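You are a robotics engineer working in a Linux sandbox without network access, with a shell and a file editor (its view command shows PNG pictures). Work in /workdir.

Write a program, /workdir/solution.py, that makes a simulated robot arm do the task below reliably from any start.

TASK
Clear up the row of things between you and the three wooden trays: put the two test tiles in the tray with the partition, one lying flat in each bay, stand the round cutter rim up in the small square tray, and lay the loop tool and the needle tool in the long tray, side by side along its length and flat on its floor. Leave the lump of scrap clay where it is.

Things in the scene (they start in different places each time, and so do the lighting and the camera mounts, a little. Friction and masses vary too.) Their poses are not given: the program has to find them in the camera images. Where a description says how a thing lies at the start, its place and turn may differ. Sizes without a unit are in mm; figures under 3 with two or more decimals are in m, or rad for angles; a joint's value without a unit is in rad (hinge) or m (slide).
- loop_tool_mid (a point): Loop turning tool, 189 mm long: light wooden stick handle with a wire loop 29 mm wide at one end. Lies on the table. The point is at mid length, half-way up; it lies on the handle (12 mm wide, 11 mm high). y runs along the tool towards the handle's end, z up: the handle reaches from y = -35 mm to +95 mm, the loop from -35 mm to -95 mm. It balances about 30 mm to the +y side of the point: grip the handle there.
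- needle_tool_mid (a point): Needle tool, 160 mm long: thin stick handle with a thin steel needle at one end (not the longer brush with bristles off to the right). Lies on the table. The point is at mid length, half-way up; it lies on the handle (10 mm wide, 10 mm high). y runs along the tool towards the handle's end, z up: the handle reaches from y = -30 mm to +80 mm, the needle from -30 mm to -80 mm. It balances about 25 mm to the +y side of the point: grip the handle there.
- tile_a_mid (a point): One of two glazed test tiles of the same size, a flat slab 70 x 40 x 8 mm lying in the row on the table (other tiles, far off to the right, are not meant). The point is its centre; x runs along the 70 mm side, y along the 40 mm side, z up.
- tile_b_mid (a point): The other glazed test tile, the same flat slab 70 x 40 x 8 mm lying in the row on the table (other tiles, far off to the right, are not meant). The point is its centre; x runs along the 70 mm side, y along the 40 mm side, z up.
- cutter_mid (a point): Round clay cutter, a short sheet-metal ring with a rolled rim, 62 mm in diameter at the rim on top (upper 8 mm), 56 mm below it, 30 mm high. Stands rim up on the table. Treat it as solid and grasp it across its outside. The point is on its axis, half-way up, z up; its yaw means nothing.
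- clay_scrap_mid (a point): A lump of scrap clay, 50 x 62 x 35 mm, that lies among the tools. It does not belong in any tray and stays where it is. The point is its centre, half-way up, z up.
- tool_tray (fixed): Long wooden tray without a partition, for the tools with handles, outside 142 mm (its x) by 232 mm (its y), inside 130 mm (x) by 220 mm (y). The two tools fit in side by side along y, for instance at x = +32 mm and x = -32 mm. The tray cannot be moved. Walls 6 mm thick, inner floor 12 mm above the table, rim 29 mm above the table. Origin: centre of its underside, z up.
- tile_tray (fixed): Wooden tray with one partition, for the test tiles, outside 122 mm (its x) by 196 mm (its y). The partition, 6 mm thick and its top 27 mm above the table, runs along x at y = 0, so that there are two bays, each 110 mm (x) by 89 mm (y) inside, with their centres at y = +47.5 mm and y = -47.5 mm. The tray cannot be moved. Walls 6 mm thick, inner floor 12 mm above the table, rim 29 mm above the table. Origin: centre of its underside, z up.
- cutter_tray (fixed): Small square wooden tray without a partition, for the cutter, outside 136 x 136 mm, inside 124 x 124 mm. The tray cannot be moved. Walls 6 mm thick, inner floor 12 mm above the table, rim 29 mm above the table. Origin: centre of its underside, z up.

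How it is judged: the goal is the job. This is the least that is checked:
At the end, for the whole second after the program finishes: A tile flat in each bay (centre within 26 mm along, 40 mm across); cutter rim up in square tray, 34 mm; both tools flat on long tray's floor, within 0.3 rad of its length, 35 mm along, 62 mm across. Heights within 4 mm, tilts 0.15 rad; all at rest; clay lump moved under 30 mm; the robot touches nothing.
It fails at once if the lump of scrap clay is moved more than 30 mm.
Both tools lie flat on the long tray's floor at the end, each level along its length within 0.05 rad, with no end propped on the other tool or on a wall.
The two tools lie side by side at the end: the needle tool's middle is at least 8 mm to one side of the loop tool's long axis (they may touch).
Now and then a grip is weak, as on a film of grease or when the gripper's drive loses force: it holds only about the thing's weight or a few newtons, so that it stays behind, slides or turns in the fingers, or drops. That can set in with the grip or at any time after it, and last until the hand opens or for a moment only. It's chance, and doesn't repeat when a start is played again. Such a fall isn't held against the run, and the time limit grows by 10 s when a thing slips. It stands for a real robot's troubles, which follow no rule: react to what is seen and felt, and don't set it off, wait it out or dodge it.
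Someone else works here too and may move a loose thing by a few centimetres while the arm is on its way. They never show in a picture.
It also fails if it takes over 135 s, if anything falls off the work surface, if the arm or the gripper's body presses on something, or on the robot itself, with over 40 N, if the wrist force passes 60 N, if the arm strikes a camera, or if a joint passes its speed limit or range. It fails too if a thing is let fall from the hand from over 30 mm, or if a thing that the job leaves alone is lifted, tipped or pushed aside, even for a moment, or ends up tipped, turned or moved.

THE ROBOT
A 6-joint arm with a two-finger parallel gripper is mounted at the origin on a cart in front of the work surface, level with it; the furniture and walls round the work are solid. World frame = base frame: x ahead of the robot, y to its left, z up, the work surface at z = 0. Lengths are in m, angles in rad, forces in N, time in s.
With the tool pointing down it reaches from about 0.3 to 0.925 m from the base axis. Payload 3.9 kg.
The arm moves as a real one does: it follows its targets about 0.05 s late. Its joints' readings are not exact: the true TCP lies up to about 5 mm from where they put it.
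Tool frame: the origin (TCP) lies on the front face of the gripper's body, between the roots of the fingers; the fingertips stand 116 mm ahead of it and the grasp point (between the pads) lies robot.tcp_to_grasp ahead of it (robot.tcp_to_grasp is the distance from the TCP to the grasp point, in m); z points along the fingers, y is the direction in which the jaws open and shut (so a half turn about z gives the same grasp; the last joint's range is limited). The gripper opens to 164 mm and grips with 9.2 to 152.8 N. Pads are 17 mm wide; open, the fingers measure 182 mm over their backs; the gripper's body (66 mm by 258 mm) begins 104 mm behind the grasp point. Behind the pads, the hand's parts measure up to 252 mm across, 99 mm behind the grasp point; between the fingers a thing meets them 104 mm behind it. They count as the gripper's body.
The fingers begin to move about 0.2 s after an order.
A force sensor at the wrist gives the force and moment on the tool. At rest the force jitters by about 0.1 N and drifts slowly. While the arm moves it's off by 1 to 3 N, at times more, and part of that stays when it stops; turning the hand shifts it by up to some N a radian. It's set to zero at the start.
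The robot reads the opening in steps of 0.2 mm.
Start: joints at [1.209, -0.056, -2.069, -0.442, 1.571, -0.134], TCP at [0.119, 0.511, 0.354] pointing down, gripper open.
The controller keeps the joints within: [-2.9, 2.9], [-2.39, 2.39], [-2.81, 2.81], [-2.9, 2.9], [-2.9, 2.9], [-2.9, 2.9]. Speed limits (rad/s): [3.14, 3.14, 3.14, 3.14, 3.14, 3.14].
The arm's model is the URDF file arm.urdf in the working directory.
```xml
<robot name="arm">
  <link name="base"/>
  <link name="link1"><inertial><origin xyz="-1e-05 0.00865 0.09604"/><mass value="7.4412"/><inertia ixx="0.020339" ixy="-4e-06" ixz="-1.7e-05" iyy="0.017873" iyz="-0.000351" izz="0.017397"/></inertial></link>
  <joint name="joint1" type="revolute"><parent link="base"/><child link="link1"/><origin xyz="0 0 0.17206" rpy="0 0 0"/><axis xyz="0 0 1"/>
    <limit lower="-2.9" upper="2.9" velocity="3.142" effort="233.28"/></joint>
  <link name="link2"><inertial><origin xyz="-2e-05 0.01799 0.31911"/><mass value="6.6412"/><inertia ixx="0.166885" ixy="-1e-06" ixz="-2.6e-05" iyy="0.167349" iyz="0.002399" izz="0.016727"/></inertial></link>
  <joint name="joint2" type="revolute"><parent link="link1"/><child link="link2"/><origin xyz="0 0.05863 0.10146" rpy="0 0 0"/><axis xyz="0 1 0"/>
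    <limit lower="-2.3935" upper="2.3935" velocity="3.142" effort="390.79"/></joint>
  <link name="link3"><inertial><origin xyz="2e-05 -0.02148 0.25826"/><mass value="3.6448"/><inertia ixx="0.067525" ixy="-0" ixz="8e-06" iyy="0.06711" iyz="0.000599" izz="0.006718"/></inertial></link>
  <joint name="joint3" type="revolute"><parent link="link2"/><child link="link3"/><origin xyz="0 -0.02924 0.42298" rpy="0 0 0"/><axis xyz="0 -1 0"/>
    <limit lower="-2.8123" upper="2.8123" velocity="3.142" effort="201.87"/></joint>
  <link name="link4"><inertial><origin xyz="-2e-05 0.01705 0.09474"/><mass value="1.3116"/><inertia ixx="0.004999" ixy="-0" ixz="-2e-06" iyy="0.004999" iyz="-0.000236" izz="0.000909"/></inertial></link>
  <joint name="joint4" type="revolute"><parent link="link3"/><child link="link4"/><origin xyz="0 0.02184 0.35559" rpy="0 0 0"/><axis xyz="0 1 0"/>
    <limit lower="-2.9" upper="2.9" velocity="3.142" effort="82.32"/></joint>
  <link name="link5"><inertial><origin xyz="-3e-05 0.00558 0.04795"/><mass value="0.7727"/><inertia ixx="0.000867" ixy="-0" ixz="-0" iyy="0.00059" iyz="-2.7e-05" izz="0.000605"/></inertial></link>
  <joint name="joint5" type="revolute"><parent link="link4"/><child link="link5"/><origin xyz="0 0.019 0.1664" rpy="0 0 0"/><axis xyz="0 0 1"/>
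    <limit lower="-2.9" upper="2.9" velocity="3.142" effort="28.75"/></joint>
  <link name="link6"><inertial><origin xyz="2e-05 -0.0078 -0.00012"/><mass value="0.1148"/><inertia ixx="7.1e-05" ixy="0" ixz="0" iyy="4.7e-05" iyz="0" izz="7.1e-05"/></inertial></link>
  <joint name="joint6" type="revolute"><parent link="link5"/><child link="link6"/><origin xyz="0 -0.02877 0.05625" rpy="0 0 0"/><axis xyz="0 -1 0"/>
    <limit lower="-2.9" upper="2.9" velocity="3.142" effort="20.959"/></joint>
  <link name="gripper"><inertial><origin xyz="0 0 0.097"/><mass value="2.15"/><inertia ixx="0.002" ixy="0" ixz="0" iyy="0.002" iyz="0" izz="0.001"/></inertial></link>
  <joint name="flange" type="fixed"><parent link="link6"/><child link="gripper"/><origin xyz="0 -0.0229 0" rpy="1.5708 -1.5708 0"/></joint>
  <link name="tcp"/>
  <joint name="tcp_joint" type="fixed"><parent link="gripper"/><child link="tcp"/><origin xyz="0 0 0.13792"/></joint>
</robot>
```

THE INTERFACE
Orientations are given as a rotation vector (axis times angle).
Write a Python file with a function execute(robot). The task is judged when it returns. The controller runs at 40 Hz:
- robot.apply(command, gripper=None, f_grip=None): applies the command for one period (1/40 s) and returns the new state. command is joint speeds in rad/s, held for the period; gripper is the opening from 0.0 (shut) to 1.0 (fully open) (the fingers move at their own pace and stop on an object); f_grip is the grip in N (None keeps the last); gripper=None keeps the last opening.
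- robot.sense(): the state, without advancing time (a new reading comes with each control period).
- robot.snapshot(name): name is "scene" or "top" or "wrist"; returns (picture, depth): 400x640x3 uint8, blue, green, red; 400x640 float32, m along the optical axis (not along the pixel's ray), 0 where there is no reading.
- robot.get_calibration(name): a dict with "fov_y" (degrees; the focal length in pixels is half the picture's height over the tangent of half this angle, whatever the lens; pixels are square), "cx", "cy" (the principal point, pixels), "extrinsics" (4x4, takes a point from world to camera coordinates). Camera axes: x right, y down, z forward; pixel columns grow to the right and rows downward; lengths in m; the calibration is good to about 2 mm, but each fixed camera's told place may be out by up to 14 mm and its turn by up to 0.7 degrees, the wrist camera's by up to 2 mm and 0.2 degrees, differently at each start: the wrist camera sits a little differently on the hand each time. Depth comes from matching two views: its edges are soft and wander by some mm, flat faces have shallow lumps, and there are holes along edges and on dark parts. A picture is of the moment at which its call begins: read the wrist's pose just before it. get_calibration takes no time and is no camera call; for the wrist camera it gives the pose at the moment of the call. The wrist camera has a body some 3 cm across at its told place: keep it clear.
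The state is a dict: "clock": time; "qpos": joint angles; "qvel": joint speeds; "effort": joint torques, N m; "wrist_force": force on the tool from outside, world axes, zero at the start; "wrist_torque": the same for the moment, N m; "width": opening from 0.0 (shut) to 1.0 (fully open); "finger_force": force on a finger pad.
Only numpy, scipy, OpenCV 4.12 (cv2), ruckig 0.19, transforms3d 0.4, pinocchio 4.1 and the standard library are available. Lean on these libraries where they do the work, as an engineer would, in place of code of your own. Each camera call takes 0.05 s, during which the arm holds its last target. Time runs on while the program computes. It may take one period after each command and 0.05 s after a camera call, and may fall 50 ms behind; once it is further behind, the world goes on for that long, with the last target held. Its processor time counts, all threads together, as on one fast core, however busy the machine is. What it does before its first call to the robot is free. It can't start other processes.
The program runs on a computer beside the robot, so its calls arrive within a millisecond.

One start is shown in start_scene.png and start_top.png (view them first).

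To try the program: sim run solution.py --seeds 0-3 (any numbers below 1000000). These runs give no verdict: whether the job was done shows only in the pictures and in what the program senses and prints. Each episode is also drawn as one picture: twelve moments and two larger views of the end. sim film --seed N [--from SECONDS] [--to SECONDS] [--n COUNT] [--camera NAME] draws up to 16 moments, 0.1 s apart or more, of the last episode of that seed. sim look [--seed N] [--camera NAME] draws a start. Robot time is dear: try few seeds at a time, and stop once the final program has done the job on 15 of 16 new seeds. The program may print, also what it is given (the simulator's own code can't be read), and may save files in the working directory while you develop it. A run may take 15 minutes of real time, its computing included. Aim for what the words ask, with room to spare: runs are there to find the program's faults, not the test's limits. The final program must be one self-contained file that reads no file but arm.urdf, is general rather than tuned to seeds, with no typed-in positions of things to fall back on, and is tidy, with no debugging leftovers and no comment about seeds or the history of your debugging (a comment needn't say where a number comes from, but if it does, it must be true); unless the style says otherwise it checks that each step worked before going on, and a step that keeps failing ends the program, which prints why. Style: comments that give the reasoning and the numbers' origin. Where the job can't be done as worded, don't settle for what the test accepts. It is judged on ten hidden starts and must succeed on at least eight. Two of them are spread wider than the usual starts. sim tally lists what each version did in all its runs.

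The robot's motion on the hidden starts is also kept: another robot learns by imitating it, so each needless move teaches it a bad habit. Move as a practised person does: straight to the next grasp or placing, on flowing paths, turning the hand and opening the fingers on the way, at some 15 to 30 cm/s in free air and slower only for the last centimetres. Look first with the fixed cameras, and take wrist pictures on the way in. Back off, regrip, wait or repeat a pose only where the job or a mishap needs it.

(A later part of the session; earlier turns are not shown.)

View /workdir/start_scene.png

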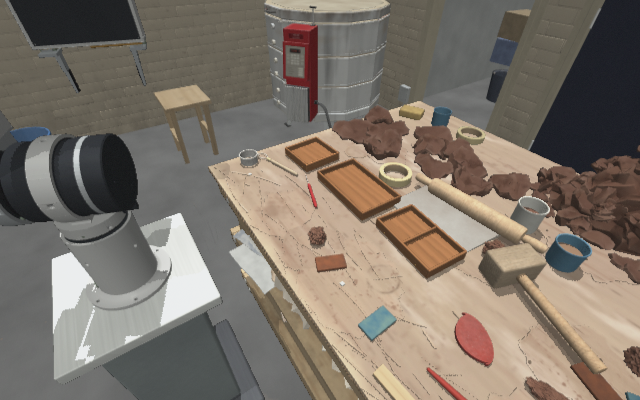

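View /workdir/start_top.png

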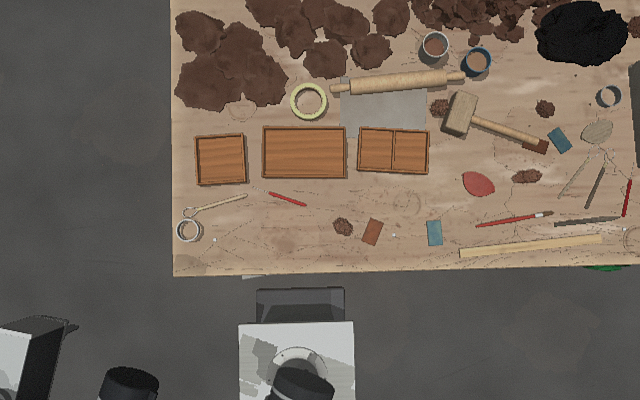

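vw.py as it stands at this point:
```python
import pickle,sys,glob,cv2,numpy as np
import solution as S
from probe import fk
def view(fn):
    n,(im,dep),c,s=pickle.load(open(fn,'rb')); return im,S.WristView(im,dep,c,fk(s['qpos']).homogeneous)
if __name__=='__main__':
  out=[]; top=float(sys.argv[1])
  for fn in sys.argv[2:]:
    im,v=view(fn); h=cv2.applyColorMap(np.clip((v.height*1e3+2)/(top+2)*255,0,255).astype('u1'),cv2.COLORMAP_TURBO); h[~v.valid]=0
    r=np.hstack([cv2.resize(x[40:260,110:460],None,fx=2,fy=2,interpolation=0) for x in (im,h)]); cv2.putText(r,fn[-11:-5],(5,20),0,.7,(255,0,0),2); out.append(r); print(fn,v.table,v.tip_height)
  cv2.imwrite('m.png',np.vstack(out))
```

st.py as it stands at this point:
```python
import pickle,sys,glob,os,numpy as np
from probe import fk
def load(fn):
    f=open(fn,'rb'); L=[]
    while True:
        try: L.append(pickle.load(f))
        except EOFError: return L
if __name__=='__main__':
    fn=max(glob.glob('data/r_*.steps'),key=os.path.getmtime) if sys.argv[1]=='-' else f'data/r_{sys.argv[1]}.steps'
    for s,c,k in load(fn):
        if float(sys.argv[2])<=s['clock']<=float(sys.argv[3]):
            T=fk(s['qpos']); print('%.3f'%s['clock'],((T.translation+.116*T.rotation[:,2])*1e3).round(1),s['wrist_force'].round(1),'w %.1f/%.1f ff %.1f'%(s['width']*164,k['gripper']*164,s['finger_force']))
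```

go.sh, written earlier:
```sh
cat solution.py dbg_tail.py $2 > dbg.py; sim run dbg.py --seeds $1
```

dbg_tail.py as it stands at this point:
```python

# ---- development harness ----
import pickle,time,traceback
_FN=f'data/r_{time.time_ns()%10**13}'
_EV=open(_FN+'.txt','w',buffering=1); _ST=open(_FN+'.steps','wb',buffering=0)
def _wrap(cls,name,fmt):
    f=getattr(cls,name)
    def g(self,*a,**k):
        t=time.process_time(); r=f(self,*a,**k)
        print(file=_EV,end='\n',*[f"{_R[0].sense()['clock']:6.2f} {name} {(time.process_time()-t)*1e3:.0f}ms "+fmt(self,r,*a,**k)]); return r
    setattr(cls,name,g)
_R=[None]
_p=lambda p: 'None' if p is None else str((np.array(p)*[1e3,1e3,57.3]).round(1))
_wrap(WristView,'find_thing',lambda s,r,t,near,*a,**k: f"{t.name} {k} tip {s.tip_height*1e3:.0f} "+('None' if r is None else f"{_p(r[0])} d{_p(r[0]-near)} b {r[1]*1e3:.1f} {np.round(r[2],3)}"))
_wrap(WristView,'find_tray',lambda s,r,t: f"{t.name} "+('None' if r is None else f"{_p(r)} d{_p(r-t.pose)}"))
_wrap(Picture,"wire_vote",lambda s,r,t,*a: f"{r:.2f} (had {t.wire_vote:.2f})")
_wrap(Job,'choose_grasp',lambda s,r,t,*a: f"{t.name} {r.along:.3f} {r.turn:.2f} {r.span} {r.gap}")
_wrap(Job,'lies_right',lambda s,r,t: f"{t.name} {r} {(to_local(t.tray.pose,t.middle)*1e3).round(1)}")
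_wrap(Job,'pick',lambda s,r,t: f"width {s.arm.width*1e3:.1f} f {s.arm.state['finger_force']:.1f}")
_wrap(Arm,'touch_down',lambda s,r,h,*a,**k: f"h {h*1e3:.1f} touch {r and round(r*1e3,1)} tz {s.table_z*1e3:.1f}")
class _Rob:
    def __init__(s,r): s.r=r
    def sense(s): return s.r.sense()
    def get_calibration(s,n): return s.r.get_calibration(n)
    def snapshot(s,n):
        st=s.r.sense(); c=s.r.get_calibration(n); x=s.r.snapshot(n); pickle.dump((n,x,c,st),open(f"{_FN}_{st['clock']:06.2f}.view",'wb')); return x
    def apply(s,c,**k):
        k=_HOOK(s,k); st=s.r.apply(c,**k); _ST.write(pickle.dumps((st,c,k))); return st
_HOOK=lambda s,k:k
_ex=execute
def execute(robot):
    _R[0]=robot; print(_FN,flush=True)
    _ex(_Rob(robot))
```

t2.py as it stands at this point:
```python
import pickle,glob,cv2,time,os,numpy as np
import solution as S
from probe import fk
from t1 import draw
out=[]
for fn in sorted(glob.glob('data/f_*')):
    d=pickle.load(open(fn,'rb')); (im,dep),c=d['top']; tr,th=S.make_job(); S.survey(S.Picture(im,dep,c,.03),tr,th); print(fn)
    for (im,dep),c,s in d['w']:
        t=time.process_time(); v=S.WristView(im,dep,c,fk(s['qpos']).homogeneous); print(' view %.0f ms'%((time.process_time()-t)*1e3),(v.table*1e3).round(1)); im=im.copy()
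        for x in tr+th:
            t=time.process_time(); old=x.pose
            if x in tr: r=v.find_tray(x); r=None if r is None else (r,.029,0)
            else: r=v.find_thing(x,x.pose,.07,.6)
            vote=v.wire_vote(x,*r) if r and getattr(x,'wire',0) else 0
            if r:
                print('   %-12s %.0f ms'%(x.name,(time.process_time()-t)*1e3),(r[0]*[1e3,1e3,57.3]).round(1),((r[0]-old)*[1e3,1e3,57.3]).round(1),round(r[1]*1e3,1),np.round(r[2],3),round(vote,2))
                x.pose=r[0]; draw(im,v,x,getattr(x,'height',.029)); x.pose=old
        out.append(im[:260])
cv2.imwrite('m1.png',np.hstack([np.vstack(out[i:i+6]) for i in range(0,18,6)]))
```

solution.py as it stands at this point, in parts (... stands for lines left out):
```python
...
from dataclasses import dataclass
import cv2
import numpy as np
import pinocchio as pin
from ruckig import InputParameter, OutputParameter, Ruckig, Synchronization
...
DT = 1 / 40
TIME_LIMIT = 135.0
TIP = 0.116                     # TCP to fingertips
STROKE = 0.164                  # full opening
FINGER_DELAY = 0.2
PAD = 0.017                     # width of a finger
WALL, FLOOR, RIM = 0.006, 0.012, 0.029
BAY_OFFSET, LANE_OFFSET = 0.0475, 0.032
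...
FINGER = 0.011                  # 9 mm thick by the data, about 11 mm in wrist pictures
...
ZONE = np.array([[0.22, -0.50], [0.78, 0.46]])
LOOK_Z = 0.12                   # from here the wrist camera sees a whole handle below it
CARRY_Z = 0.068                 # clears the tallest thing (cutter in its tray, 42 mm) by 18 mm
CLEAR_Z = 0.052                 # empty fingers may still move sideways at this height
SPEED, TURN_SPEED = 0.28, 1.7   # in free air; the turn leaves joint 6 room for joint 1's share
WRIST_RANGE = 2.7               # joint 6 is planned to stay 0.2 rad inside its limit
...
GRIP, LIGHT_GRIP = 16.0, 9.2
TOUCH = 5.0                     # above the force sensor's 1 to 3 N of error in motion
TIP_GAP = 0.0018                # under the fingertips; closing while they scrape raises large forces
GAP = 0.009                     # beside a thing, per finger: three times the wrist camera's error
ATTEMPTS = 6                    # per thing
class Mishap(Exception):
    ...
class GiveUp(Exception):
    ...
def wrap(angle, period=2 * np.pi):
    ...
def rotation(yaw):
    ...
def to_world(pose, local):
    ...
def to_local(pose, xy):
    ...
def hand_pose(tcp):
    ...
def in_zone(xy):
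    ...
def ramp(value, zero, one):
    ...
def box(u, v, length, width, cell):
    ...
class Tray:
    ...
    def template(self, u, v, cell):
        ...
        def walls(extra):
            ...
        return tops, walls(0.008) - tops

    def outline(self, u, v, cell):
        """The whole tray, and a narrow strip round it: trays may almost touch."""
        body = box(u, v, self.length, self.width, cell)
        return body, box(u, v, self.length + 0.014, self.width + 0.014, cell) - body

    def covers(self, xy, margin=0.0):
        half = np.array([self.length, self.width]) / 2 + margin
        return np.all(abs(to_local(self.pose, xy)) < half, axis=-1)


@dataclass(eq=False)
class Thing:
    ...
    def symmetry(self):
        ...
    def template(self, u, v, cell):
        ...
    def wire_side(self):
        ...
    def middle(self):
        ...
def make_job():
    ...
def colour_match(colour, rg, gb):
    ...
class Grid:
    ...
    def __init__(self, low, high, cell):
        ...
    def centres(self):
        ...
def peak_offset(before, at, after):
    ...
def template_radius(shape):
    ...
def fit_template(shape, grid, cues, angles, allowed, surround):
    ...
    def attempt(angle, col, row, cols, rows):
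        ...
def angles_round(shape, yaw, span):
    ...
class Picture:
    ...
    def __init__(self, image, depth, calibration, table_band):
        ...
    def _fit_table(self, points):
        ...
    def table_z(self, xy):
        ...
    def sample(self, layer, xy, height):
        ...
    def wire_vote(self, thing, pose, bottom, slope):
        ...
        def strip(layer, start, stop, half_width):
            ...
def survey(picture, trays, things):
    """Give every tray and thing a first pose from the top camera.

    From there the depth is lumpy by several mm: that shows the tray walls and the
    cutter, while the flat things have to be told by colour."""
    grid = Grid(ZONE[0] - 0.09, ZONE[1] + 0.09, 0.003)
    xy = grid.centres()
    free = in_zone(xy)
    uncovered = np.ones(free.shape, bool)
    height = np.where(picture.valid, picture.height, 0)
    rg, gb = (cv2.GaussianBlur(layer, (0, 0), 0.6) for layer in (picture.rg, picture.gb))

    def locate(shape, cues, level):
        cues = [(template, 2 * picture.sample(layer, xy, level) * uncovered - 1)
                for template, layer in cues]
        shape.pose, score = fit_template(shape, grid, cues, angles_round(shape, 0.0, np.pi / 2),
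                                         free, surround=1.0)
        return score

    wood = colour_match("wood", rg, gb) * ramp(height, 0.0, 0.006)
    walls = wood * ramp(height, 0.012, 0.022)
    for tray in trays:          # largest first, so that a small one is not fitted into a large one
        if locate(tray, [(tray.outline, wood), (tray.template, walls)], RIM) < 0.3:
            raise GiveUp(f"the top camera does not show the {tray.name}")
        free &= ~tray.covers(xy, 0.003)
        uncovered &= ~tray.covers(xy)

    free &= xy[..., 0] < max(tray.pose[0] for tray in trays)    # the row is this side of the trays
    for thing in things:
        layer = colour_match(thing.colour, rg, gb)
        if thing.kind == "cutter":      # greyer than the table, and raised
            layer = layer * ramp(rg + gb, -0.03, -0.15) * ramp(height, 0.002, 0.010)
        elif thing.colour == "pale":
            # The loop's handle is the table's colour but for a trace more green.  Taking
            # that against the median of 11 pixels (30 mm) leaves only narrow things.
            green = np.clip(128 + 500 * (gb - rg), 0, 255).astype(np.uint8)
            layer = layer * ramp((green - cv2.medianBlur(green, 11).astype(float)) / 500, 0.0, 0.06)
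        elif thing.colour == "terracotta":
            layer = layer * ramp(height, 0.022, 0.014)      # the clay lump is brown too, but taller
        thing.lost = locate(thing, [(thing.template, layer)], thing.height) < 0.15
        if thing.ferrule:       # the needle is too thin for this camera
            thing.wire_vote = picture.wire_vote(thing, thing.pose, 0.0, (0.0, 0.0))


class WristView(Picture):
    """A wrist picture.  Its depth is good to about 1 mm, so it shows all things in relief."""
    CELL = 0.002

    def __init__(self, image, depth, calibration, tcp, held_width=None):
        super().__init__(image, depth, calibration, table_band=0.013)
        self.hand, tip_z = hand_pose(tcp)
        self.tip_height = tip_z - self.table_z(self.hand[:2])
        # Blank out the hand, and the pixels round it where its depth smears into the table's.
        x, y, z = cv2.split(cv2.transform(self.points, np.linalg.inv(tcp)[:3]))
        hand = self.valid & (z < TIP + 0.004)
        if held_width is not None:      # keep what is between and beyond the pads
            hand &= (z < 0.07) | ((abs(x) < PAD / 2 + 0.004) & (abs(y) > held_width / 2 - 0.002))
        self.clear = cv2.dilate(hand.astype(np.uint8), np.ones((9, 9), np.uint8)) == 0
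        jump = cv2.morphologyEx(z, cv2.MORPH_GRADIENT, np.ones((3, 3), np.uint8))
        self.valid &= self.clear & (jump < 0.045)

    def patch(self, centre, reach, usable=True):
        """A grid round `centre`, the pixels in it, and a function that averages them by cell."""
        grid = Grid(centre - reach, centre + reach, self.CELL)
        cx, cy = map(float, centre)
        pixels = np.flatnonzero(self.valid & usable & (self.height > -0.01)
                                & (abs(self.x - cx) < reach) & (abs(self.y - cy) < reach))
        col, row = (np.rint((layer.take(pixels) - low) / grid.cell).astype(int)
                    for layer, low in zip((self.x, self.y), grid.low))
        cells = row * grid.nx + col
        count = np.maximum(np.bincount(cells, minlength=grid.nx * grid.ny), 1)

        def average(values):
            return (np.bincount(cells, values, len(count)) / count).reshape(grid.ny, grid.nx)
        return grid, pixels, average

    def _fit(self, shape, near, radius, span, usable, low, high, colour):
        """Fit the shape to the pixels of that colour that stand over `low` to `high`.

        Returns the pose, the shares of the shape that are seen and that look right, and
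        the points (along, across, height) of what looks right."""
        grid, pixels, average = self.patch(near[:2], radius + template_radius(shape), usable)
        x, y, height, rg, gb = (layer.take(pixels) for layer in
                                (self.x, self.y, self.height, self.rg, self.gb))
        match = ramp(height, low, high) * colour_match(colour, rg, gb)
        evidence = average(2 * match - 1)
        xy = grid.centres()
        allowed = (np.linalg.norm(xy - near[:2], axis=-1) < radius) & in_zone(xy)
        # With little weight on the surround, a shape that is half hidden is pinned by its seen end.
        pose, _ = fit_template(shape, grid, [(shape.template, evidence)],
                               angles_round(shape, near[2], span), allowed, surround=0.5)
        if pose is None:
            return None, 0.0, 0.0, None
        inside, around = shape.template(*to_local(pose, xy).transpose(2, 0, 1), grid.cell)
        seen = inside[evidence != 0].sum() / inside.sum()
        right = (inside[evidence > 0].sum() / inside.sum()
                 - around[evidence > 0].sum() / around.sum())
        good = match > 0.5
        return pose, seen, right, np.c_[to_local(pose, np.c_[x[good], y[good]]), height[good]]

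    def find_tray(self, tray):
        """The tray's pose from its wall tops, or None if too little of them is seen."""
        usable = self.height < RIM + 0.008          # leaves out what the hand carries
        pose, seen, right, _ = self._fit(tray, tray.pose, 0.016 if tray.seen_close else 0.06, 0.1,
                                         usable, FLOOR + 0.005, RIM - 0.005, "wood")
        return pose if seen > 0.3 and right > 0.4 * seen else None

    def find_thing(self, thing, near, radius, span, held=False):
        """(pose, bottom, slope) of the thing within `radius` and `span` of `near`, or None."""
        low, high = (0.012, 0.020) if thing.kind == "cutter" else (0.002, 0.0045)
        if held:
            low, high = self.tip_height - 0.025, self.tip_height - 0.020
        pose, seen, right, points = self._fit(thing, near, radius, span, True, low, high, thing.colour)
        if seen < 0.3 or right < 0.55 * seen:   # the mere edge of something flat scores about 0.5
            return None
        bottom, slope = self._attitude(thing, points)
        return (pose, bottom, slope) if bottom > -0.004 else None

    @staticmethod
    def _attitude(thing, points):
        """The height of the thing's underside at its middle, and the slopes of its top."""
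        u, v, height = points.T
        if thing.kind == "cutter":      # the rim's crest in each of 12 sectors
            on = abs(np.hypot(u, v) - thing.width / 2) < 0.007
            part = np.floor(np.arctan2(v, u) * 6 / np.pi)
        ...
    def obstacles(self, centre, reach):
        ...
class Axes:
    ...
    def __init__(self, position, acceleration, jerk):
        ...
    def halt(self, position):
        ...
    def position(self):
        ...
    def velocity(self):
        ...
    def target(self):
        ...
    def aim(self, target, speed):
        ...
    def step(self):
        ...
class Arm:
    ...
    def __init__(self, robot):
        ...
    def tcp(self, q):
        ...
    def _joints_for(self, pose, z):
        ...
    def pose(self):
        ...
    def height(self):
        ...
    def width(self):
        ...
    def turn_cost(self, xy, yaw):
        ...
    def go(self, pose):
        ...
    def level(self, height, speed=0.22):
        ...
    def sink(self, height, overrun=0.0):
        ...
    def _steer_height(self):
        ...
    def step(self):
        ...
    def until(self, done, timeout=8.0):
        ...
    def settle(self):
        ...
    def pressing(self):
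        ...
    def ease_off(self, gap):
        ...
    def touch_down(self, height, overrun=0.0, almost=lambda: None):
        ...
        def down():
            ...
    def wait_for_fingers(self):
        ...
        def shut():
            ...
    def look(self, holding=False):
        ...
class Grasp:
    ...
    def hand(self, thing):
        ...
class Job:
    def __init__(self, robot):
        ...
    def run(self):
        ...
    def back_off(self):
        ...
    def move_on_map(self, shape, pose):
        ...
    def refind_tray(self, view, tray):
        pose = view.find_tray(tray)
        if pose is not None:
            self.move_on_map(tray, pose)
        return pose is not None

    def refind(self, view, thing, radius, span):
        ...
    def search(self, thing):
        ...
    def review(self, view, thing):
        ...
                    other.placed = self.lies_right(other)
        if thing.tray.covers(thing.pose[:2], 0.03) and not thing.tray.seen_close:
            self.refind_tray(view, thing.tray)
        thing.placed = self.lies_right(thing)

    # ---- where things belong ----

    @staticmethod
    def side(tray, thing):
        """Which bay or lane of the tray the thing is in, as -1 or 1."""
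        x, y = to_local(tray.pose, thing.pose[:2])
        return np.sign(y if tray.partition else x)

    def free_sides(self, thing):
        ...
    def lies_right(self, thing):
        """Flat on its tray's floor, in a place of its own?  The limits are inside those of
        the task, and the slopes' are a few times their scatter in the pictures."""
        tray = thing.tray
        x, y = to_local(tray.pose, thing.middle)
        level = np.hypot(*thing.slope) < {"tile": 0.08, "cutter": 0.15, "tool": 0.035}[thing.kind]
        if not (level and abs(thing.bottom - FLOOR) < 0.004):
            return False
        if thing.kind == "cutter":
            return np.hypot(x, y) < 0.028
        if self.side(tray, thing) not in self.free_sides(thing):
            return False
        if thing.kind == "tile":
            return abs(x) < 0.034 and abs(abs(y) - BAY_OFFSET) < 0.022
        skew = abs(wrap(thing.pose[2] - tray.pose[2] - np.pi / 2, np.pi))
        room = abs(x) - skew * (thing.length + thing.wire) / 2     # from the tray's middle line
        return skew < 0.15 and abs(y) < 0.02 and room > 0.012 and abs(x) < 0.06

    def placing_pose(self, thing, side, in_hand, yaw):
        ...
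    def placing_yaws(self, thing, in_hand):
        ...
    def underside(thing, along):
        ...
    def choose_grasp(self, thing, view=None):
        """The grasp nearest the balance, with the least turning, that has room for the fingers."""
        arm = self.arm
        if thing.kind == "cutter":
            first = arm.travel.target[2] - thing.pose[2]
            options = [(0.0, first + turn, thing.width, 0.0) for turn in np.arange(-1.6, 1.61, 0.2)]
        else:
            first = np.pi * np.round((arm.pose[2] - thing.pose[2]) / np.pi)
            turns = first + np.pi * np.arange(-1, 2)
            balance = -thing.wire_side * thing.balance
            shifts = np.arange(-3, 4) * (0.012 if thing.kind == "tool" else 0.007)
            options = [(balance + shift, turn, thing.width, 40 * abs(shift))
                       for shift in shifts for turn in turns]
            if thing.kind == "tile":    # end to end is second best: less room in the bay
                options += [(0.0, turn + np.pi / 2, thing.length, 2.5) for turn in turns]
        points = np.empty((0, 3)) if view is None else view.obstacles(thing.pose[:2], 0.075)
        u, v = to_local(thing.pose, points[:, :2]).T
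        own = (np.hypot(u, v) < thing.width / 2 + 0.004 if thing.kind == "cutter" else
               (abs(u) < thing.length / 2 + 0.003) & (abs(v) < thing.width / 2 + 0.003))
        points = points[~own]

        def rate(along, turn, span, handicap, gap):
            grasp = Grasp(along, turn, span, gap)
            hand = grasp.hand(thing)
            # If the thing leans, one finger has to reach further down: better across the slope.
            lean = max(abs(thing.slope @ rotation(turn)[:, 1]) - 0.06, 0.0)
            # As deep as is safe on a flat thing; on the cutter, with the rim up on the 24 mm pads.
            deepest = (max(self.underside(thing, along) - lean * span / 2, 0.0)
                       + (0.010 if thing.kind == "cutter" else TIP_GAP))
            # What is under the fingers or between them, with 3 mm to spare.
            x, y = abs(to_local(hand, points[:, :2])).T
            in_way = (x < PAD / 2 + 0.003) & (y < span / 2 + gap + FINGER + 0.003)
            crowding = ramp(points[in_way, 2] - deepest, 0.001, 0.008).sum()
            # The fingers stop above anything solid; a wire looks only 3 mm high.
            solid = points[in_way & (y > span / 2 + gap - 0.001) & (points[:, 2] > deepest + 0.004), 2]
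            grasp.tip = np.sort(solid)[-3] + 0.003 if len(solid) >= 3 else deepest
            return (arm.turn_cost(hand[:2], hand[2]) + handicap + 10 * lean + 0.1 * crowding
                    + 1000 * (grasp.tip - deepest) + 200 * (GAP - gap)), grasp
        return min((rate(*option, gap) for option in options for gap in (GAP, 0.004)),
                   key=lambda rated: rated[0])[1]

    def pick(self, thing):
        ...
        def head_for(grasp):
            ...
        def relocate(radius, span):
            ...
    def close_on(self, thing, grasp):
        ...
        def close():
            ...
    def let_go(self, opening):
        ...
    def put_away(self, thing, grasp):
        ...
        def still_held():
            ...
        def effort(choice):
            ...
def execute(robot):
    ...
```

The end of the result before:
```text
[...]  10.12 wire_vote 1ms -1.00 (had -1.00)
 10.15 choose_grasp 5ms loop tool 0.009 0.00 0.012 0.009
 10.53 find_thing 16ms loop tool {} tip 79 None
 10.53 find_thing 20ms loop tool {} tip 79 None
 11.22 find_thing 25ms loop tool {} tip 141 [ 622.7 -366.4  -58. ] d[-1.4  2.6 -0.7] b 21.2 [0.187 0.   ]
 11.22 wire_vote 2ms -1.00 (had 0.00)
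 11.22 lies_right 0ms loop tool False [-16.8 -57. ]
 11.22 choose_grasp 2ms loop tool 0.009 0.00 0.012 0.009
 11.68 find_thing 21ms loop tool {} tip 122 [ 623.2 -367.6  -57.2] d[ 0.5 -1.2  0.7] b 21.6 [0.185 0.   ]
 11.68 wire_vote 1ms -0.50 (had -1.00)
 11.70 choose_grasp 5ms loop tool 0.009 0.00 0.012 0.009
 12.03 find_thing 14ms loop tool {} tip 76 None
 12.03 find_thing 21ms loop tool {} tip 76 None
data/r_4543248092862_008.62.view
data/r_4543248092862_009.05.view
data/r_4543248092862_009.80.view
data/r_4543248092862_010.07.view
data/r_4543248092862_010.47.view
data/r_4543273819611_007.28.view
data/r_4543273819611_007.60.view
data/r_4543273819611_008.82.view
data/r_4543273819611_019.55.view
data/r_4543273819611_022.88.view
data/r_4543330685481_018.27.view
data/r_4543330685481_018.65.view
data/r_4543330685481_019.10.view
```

```bash
cd /workdir; python3 vw.py 50 data/r_4543273819611_017.0* data/r_4543273819611_008.82* data/r_4543248092862_010.47* data/r_4543330685481_018.65*; head -20 data/r_4543273819611.txt | cut -c1-140; python3 st.py 4543273819611 8.8 9.5
```

View /workdir/m.png

```text
data/r_4543273819611_017.07.view [-0.01079268 -0.00193851  0.00382848] 0.06558271210322877
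data/r_4543273819611_008.82.view [-0.01220045 -0.0024378   0.0046149 ] 0.05294169252909885
data/r_4543248092862_010.47.view [-0.00681034  0.0025567   0.00359027] 0.07873693035968728
data/r_4543330685481_018.65.view [-0.00766863 -0.0023512   0.00139587] 0.12140900569515901
  0.42 wire_vote 3ms 1.00 (had 0.00)
  0.42 choose_grasp 3ms blue tile 0.000 3.14 0.04 0.009
  2.12 find_thing 11ms blue tile {} tip 124 [392.7 195.8 -80.9] d[18.8 -3.9 -1.4] b -0.2 [-0.002  0.006]
  2.15 choose_grasp 4ms blue tile 0.000 3.14 0.04 0.009
  2.52 find_thing 13ms blue tile {} tip 76 [392.4 197.3 -80.2] d[-0.3  1.4  0.7] b -0.1 [-0.003 -0.   ]
  3.77 touch_down 54ms h 2.5 touch 0.7 tz -2.7
  4.20 pick 204ms width 39.6 f 16.0
  5.90 find_tray 21ms tile tray [615.1 -52.4  -0. ] d[-5.1 -1.3  0.7]
  5.92 find_thing 5ms blue tile {'held': True} tip 67 [ 608.7  -28.  -176.6] d[ 1.2 -1.5  0. ] b 64.0 [-0.008 -0.003]
  6.60 touch_down 27ms h 31.8 touch None tz -2.2
  7.33 find_thing 13ms blue tile {} tip 72 [ 613.3  -28.2 -182.2] d[-2.4 13.3 -2.1] b 19.3 [-0.013  0.41 ]
  7.35 lies_right 0ms blue tile False [-1.9 24.2]
  7.38 choose_grasp 2ms blue tile 0.000 3.14 0.04 0.009
  7.65 find_thing 11ms blue tile {} tip 119 [ 612.2  -28.4 -180. ] d[-1.1 -0.2  2.1] b 19.3 [0.    0.409]
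  7.67 choose_grasp 5ms blue tile 0.000 1.57 0.07 0.009
  8.88 find_thing 12ms blue tile {} tip 53 [ 612.6  -26.4 -181.4] d[ 0.4  2.  -1.4] b 19.2 [-0.009  0.404]
  9.35 touch_down 12ms h 21.1 touch 28.7 tz -2.1
  9.65 choose_grasp 2ms blue tile 0.000 1.57 0.07 0.009
  9.93 find_thing 10ms blue tile {} tip 96 [ 612.8  -25.9 -181.4] d[0.2 0.6 0. ] b 19.0 [-0.003  0.414]
  9.95 choose_grasp 5ms blue tile 0.000 1.57 0.07 0.004
8.800 [613.  -28.4  50.2] [ 0.1 -0.4  1.2] w 88.1/88.0 ff 0.0
8.825 [612.9 -28.4  50.1] [-0.3 -0.6  0.5] w 88.1/88.0 ff 0.0
8.900 [612.9 -28.4  50.1] [0.  0.1 0.3] w 88.1/88.0 ff 0.0
8.925 [612.9 -28.4  50.1] [-0.3 -0.5  1.3] w 88.1/88.0 ff 0.0
8.950 [613.  -28.4  50.1] [-0.7 -0.4  1.3] w 88.1/88.0 ff 0.0
8.975 [613.1 -28.4  49.8] [-0.4 -0.2  0.9] w 88.1/88.0 ff 0.0
9.000 [613.2 -28.4  49.3] [ 0.4 -0.4  1.5] w 88.1/88.0 ff 0.0
9.025 [613.3 -28.3  48.6] [-0.5 -1.2  1.6] w 88.1/88.0 ff 0.0
9.050 [613.4 -28.2  47.5] [-0.6 -0.2  2.3] w 88.1/88.0 ff 0.0
9.075 [613.5 -28.   46. ] [-0.3 -0.2  1.5] w 88.1/88.0 ff 0.0
9.100 [613.5 -27.8  44.3] [-0.1 -1.   0.7] w 88.1/88.0 ff 0.0
9.125 [613.4 -27.5  42.3] [-0.4 -1.2  1.1] w 88.1/88.0 ff 0.0
9.150 [613.4 -27.3  40.2] [ 0.4 -0.7  0.7] w 88.1/88.0 ff 0.0
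9.175 [613.3 -27.1  38. ] [ 0.  -0.2  0.8] w 88.1/88.0 ff 0.0
9.200 [613.2 -26.9  35.9] [ 0.5 -0.7  0.8] w 88.1/88.0 ff 0.0
9.225 [613.1 -26.8  33.8] [ 0.2 -0.3  0.7] w 88.1/88.0 ff 0.0
9.250 [613.  -26.8  32. ] [-0.4 -0.5 -0.5] w 88.1/88.0 ff 0.0
9.275 [612.9 -26.7  30.2] [-0.1  0.1 -0.1] w 88.1/88.0 ff 0.0
9.300 [612.9 -26.7  28.6] [-0.2  0.5 -0.2] w 88.1/88.0 ff 0.0
9.325 [612.9 -26.7  27.2] [-0.9  1.3  3.5] w 88.1/88.0 ff 3.0
9.350 [613.3 -26.8  26.5] [-23.3   3.4  44.7] w 88.1/88.0 ff 22.2
9.375 [613.7 -26.8  26.2] [ 0.6 -0.9  2.5] w 88.1/88.1 ff 3.6
9.400 [614.  -26.7  26.3] [ 19.3  -2.  -17.8] w 88.1/88.1 ff 9.1
9.425 [613.9 -26.5  26.8] [ 15.6  -0.4 -13.8] w 87.9/88.1 ff 7.3
9.450 [613.6 -26.5  27. ] [-1.9  0.3  6.2] w 87.9/88.1 ff 3.3
9.475 [613.3 -26.4  27.4] [ 1.5 -0.3  0.8] w 87.9/88.1 ff 0.2
9.500 [612.7 -26.4  27.9] [ 1.1  0.1 -2.3] w 87.9/88.1 ff 0.0
```

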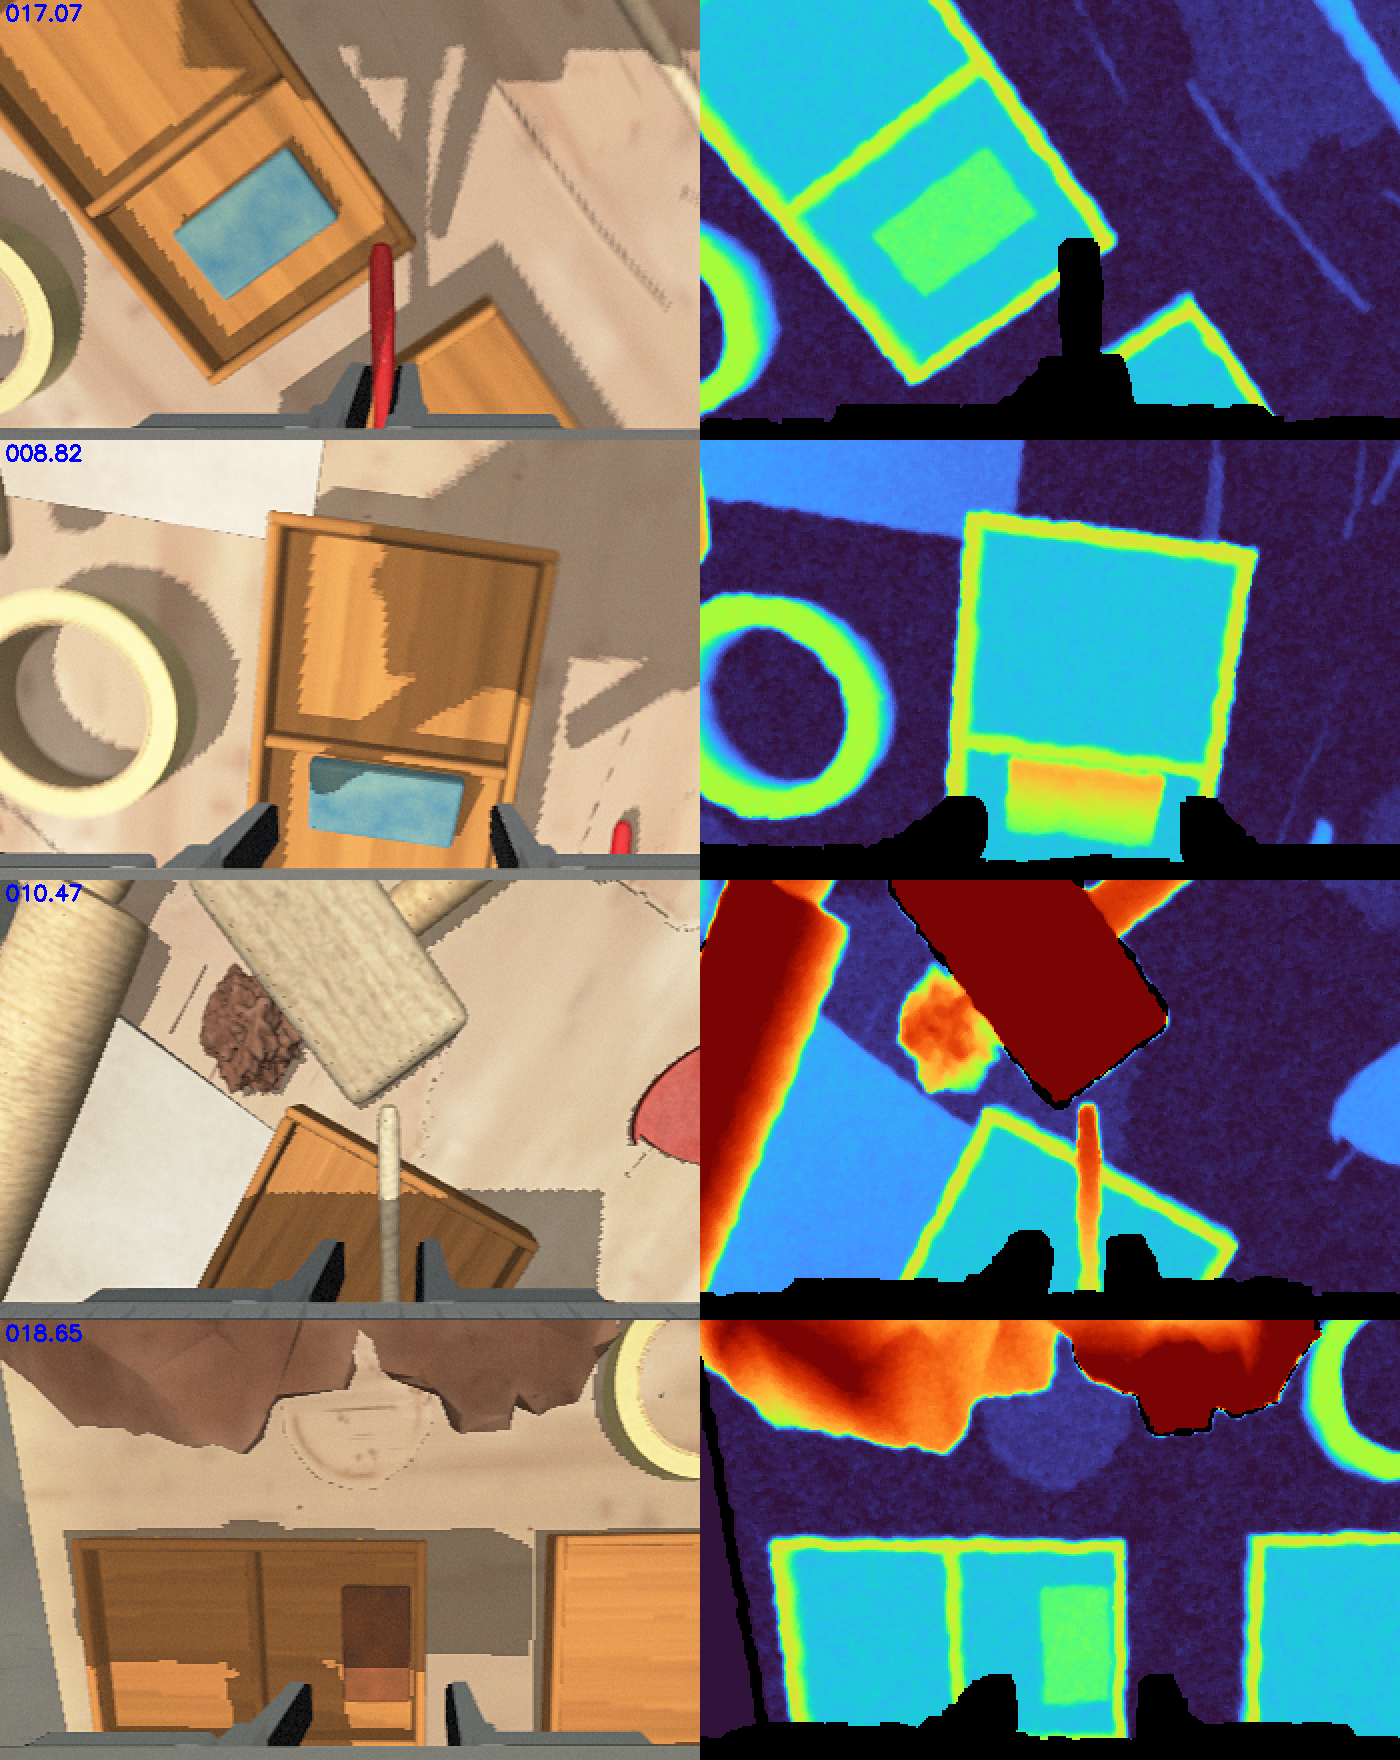

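```bash
cd /workdir; python3 - <<'E'
s=open('solution.py').read()
def rep(a,b):
    global s
    assert s.count(a)==1,a
    s=s.replace(a,b)
a=s.index('    def _fit(self'); b=s.index('    @staticmethod\n    def _attitude')
s=s[:a]+'''    def _fit(self, shape, grid, cues, near, radius, span):
        """The shape's best pose, the share of it that is seen, and how right that part looks."""
        xy = grid.centres()
        allowed = (np.linalg.norm(xy - near[:2], axis=-1) < radius) & in_zone(xy)
        # With little weight on the surround, a shape that is half hidden is pinned by its seen end.
        pose, _ = fit_template(shape, grid, cues, angles_round(shape, near[2], span), allowed, 0.5)
        if pose is None:
            return None, 0.0, 0.0
        template, evidence = cues[0]
        inside, around = template(*to_local(pose, xy).transpose(2, 0, 1), grid.cell)
        seen = inside[evidence != 0].sum() / inside.sum()
        right = inside[evidence > 0].sum() / inside.sum() - around[evidence > 0].sum() / around.sum()
        return pose, seen, right / max(seen, 1e-6)

    def find_tray(self, tray, radius):
        """The tray's pose, or None if too little of it is seen."""
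        low = self.height < RIM + 0.008             # leaves out what the hand carries
        grid, pixels, average = self.patch(tray.pose[:2], radius + template_radius(tray), low)
        height = self.height.take(pixels)
        wood = colour_match("wood", self.rg.take(pixels), self.gb.take(pixels))
        # The walls place it sharply; its floor tells its own walls from a neighbour's.
        cues = [(tray.template, average(2 * wood * ramp(height, FLOOR + 0.005, RIM - 0.005) - 1)),
                (tray.outline, average(2 * wood * ramp(height, 0.004, 0.008) - 1))]
        pose, seen, right = self._fit(tray, grid, cues, tray.pose, radius, 0.1)
        return pose if seen > 0.3 and right > 0.4 else None

    def find_thing(self, thing, near, radius, span, held=False):
        """(pose, bottom, slope) of the thing within `radius` and `span` of `near`, or None."""
        grid, pixels, average = self.patch(near[:2], radius + template_radius(thing))
        x, y, height, rg, gb = (layer.take(pixels) for layer in
                                (self.x, self.y, self.height, self.rg, self.gb))
        level = self.tip_height - 0.025 if held else thing.height * 0.4
        match = ramp(height, level - 0.0015, level + 0.0015) * colour_match(thing.colour, rg, gb)
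        evidence = average(2 * match - 1).astype(np.float32)
        if thing.kind != "tile":    # handles and rims are narrow: rule out patches 18 mm wide or more
            wide = cv2.morphologyEx(evidence, cv2.MORPH_OPEN, cv2.getStructuringElement(cv2.MORPH_ELLIPSE, (9, 9)))
            evidence[cv2.dilate(wide, None) > 0] = -1
        pose, seen, right = self._fit(thing, grid, [(thing.template, evidence)], near, radius, span)
        if seen < 0.3 or right < 0.55:
            return None
        good = match > 0.5
        bottom, slope = self._attitude(thing, np.c_[to_local(pose, np.c_[x[good], y[good]]), height[good]])
        return (pose, bottom, slope) if bottom > -0.004 else None

'''+s[b:]
rep("        pose = view.find_tray(tray)\n","""        # The top camera's 14 mm and 0.7 degrees make 30 mm, and a moved first find adds to that.
        pose = view.find_tray(tray, 0.02 if any(t.seen_close for t in self.trays) else 0.05)
""")
rep('''    def covers(self''','''    def wall_points(self):
        """Points (x, y, height) on the wall tops."""
        local = Grid([-self.length / 2, -self.width / 2], [self.length / 2, self.width / 2], 0.002).centres()
        xy = to_world(self.pose, local[self.template(local[..., 0], local[..., 1], 0.002)[0] > 0.4])
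        return np.c_[xy, np.full(len(xy), RIM)]

    def covers(self''')
rep('''        points = points[~own]
''','''        # The fingers may hide a wall that is right under them, so add those that are known.
        points = np.vstack([points[~own]] + [tray.wall_points() for tray in self.trays
                                             if tray.seen_close and tray.covers(thing.pose[:2], 0.06)])
''')
rep('''            solid = points[in_way & (y > span / 2 + gap - 0.001) & (points[:, 2] > deepest + 0.004), 2]
''','''            # Close beside the thing, its own blurred edge must not count.
            limit = np.where(y > span / 2 + gap - 0.001, deepest, deepest + thing.height + lean * span)
            solid = points[in_way & (points[:, 2] > limit + 0.004), 2]
''')
rep("            # The fingers stop above anything solid; a wire looks only 3 mm high.\n            # Close beside the thing, its own blurred edge must not count.","            # The fingers stop above anything solid.  That is neither a wire, which looks 3 mm\n            # high, nor the thing's own blurred edge.")
rep('''            return abs(x) < 0.034 and abs(abs(y) - BAY_OFFSET) < 0.022
''','''            return tray.covers(thing.pose[:2], -0.02)   # flat on the floor, it can only be in a bay
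''')
rep("abs(x) < 0.06","abs(x) < 0.062")
rep('''The limits are inside those of
        the task, and the slopes' are a few times their scatter in the pictures."""''','''The limits keep within those
        of the task; the slopes' are a few times their scatter in the pictures."""''')
open('solution.py','w').write(s)
E
sed -i 's/lambda s,r,t: f"{t.name} "+(/lambda s,r,t,*a: f"{t.name} "+(/' dbg_tail.py
sed -i 's/v.find_tray(x)/v.find_tray(x,.05)/' t2.py; python3 t2.py | grep -v view | head -48
python3 - <<'E'
import vw,glob,solution as S,numpy as np
for fn in glob.glob('data/r_4543248092862_0[01][09].[04]*'): print(vw.view(fn)[1].find_thing(S.make_job()[1][4],np.r_[.623,-.367,-1.],.05,.3))
E
```

```bash
cd /workdir; mkdir -p old; mv data/r_* old/; bash go.sh 10-13 inj.py
```

```text
data/f_1799213088791403024.pkl
   square tray  20 ms [605.7 159.7  -0.7] [ 10.  -20.2  -0.7] 29.0 0 0
   blue tile    9 ms [492.9 -80.7 -73.1] [  9.7 -21.5   0. ] -0.1 [-0.004  0.001] 0
   needle tool  14 ms [442.2 -20.7  28.6] [  8.5 -21.2   0. ] -0.4 [0.002 0.   ] 1.0
   loop tool    25 ms [480.1  97.2 -69.5] [  8.1 -18.7   0.7] -0.9 [-0.007  0.   ] 1.0
   square tray  21 ms [605.1 160.   -1.4] [  9.4 -19.8  -1.4] 29.0 0 0
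   blue tile    10 ms [492.1 -80.  -72.3] [  8.8 -20.8   0.7] -0.2 [-0.004 -0.005] 0
   brown tile   10 ms [ 394.  -234.2   -0. ] [  9.1 -22.2  -0.7] -0.6 [-0.002  0.005] 0
   needle tool  15 ms [442.6 -19.   28.6] [  8.9 -19.4   0. ] -0.5 [0.006 0.   ] 1.0
   loop tool    25 ms [480.   97.6 -69.5] [  7.9 -18.3   0.7] -1.0 [-0.006  0.   ] 1.0
   square tray  20 ms [604.  162.4  -1.4] [  8.2 -17.5  -1.4] 29.0 0 0
   blue tile    9 ms [491.  -77.9 -72.3] [  7.7 -18.7   0.7] -0.4 [-0.001  0.004] 0
   brown tile   9 ms [ 392.7 -232.7   -0. ] [  7.7 -20.8  -0.7] -0.9 [-0.     0.002] 0
   cutter       5 ms [ 454.2 -310.7    0. ] [  8.2 -23.9   0. ] -0.5 [0.023 0.002] 0
   needle tool  15 ms [439.4 -19.1  28.6] [  5.7 -19.5   0. ] -0.6 [-0.002  0.   ] 0.91
   loop tool    26 ms [478.1 101.5 -69.5] [  6.  -14.4   0.7] -0.9 [-0.005  0.   ] 1.0
   blue tile    9 ms [489.6 -74.6 -73.1] [  6.3 -15.4   0. ] -0.3 [0.005 0.002] 0
   brown tile   9 ms [ 392.2 -229.7   -0. ] [  7.2 -17.8  -0.7] -0.4 [ 0.    -0.007] 0
   cutter       5 ms [ 452.9 -305.7    0. ] [  6.8 -18.9   0. ] -0.9 [ 0.006 -0.029] 0
   needle tool  14 ms [440.2 -14.7  28.6] [  6.4 -15.2   0. ] -0.9 [-0.002  0.   ] 0.89
   long tray    24 ms [ 628.3 -289.     0. ] [  8.3 -20.4   0. ] 29.0 0 0
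   tile tray    21 ms [611.5 -38.2   1.4] [  7.  -17.5   0.7] 29.0 0 0
   square tray  20 ms [603.5 159.9  -0.7] [  7.8 -20.   -0.7] 29.0 0 0
   loop tool    22 ms [477.9  96.  -68.8] [  5.8 -19.9   1.4] -1.3 [-0.01  0.  ] 0.5
data/f_1799213089379271885.pkl
   square tray  19 ms [564.8 197.2  86.7] [1.1 8.5 0. ] 29.0 0 0
   brown tile   9 ms [426.6  47.3 -18.6] [0.6 7.9 0.7] -0.3 [0.002 0.007] 0
   needle tool  14 ms [ 458.3 -137.1  -60.2] [ 0.7  4.9 -0.7] -0.5 [0.001 0.   ] -0.5
   loop tool    24 ms [387.5 287.   25.8] [0.8 9.8 0.7] -0.9 [0.008 0.   ] -0.81
   long tray    27 ms [625.3 -37.4  -4.3] [0.2 6.9 0.7] 29.0 0 0
   square tray  20 ms [564.1 198.5  86.7] [0.4 9.8 0. ] 29.0 0 0
   blue tile    9 ms [ 391.1 -224.1   59.4] [-0.7  8.1  0.7] -0.9 [0.005 0.003] 0
   brown tile   9 ms [426.1  47.6 -19.3] [0.1 8.2 0. ] -0.4 [-0.001  0.006] 0
   cutter       5 ms [471.9 -44.8   0. ] [0.2 4.4 0. ] -0.6 [ 0.004 -0.013] 0
   needle tool  13 ms [ 456.6 -134.9  -59.4] [-0.9  7.1  0. ] -1.0 [0.004 0.   ] -0.69
   loop tool    23 ms [385.3 287.3  25.8] [-1.4 10.   0.7] -1.0 [0.008 0.   ] -1.0
   square tray  20 ms [563.2 200.4  87.4] [-0.5 11.6  0.7] 29.0 0 0
   blue tile    9 ms [ 377.5 -201.8   58.7] [-14.4  30.5   0. ] -1.1 [0.002 0.005] 0
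   brown tile   9 ms [424.8  48.5 -20.1] [-1.2  9.1 -0.7] -0.4 [0.006 0.002] 0
   cutter       5 ms [470.6 -40.7   0. ] [-1.   8.4  0. ] -1.1 [ 0.026 -0.006] 0
   needle tool  15 ms [ 456.5 -134.8  -59.4] [-1.1  7.1  0. ] -0.9 [0.001 0.   ] -0.89
   loop tool    23 ms [384.7 289.5  26.5] [-1.9 12.2  1.4] -1.2 [0.009 0.   ] -1.0
   blue tile    9 ms [ 376.4 -200.6   58. ] [-15.4  31.6  -0.7] -0.6 [0.004 0.001] 0
   brown tile   9 ms [423.5  50.7 -18.6] [-2.5 11.3  0.7] -0.5 [0.004 0.001] 0
   cutter       5 ms [469.5 -33.2   0. ] [-2.2 15.9  0. ] -0.1 [0.008 0.004] 0
   needle tool  14 ms [ 454.2 -131.4  -60.2] [-3.4 10.6 -0.7] -0.7 [0.001 0.   ] -0.83
   long tray    28 ms [623.8 -35.3  -4.3] [-1.3  9.   0.7] 29.0 0 0
   tile tray    24 ms [ 616.5 -279.2    1.4] [-1.4  7.2 -0.7] 29.0 0 0
None
(array([ 0.62317788, -0.36889261, -0.9875    ]), np.float64(0.021618099974855493), (np.float64(0.18655324088095981), np.float64(0.0)))
(array([ 0.62522106, -0.3706454 , -1.        ]), np.float64(0.02195300782371448), (np.float64(0.18345086073694672), np.float64(0.0)))
(array([ 0.62304861, -0.36722364, -1.0125    ]), np.float64(0.021389211803560192), (np.float64(0.1915246822012073), np.float64(0.0)))
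```

```text
seed 10: ran (31.0 s, 0.4 s of it while the program computed)
  peaks (forces smoothed over 0.04 s; joint_speed as a share of its limit): {'wrist_N': 10.53, 'joint_speed': 0.56}
  printed:
    data/r_4656660078051
    needle tool [ 0.03  -0.06   0.992]
    8.3 s, needle tool: it does not lie right in the tray
    brown tile [ 0.   -0.04  0.  ]
    cutter [-0.052  0.     0.   ]
    23.4 s, cutter: it is not where it was set down
    24.6 s, cutter: it is not where it was
    25.8 s, cutter: it is not where it was
    26.9 s, cutter: it is not where it was
    28.4 s, cutter: it is not where it was
    29.6 s, cutter: it is not where it was
    Stopped: 6 attempts at the cutter failed; the last: it is not where it was
seed 11: ran (50.9 s, 0.4 s of it while the program computed)
  peaks (forces smoothed over 0.04 s; joint_speed as a share of its limit): {'wrist_N': 15.22, 'joint_speed': 0.57}
  printed:
    data/r_4656653249016
    blue tile [ 0.    -0.042  0.   ]
    needle tool [ 0.03   0.038 -0.906]
    13.3 s, needle tool: it does not lie right in the tray
    loop tool [ 0.03   0.021 -0.782]
    23.2 s, loop tool: it does not lie right in the tray
    cutter [-0.052  0.     0.   ]
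    33.4 s, cutter: it is not where it was set down
    brown tile [0.05 0.   0.  ]
    45.1 s, brown tile: it does not lie right in the tray
    All five things are in their trays.
seed 12: ran (56.33 s, 0.4 s of it while the program computed)
  peaks (forces smoothed over 0.04 s; joint_speed as a share of its limit): {'wrist_N': 10.52, 'joint_speed': 0.68}
  printed:
    data/r_4656654622987
    loop tool [0.03  0.048 0.624]
    8.3 s, loop tool: it does not lie right in the tray
    needle tool [-0.03  -0.019  1.212]
    18.8 s, needle tool: it does not lie right in the tray
    blue tile [0.047 0.    0.   ]
    29.8 s, blue tile: it does not lie right in the tray
    cutter [-0.052  0.     0.   ]
    38.9 s, cutter: it is not where it was set down
    40.5 s, cutter: it is not where it was
    brown tile [-0.041  0.     0.   ]
    50.6 s, brown tile: it does not lie right in the tray
    All five things are in their trays.
seed 13: ran (44.53 s, 0.46 s of it while the program computed)
  peaks (forces smoothed over 0.04 s; joint_speed as a share of its limit): {'wrist_N': 9.34, 'joint_speed': 0.5}; upsets: ['tile_a was moved 32 mm at 1.6 s']
  printed:
    data/r_4656832175144
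    needle tool [ 0.03  -0.071 -0.848]
    6.9 s, needle tool: it does not lie right in the tray
    blue tile [ 0.   -0.04  0.  ]
    loop tool [-0.03  0.06  1.15]
    23.9 s, loop tool: it does not lie right in the tray
    brown tile [0.045 0.    0.   ]
    34.6 s, brown tile: it does not lie right in the tray
    cutter [-0.052  0.     0.   ]
    Stopped: the square tray is not where the top camera showed it
seed 10 drawn, picture: /workdir/pics/film_35_10.png
seed 11 drawn, picture: /workdir/pics/film_35_11.png
seed 12 drawn, picture: /workdir/pics/film_35_12.png
seed 13 drawn, picture: /workdir/pics/film_35_13.png
4 run
```

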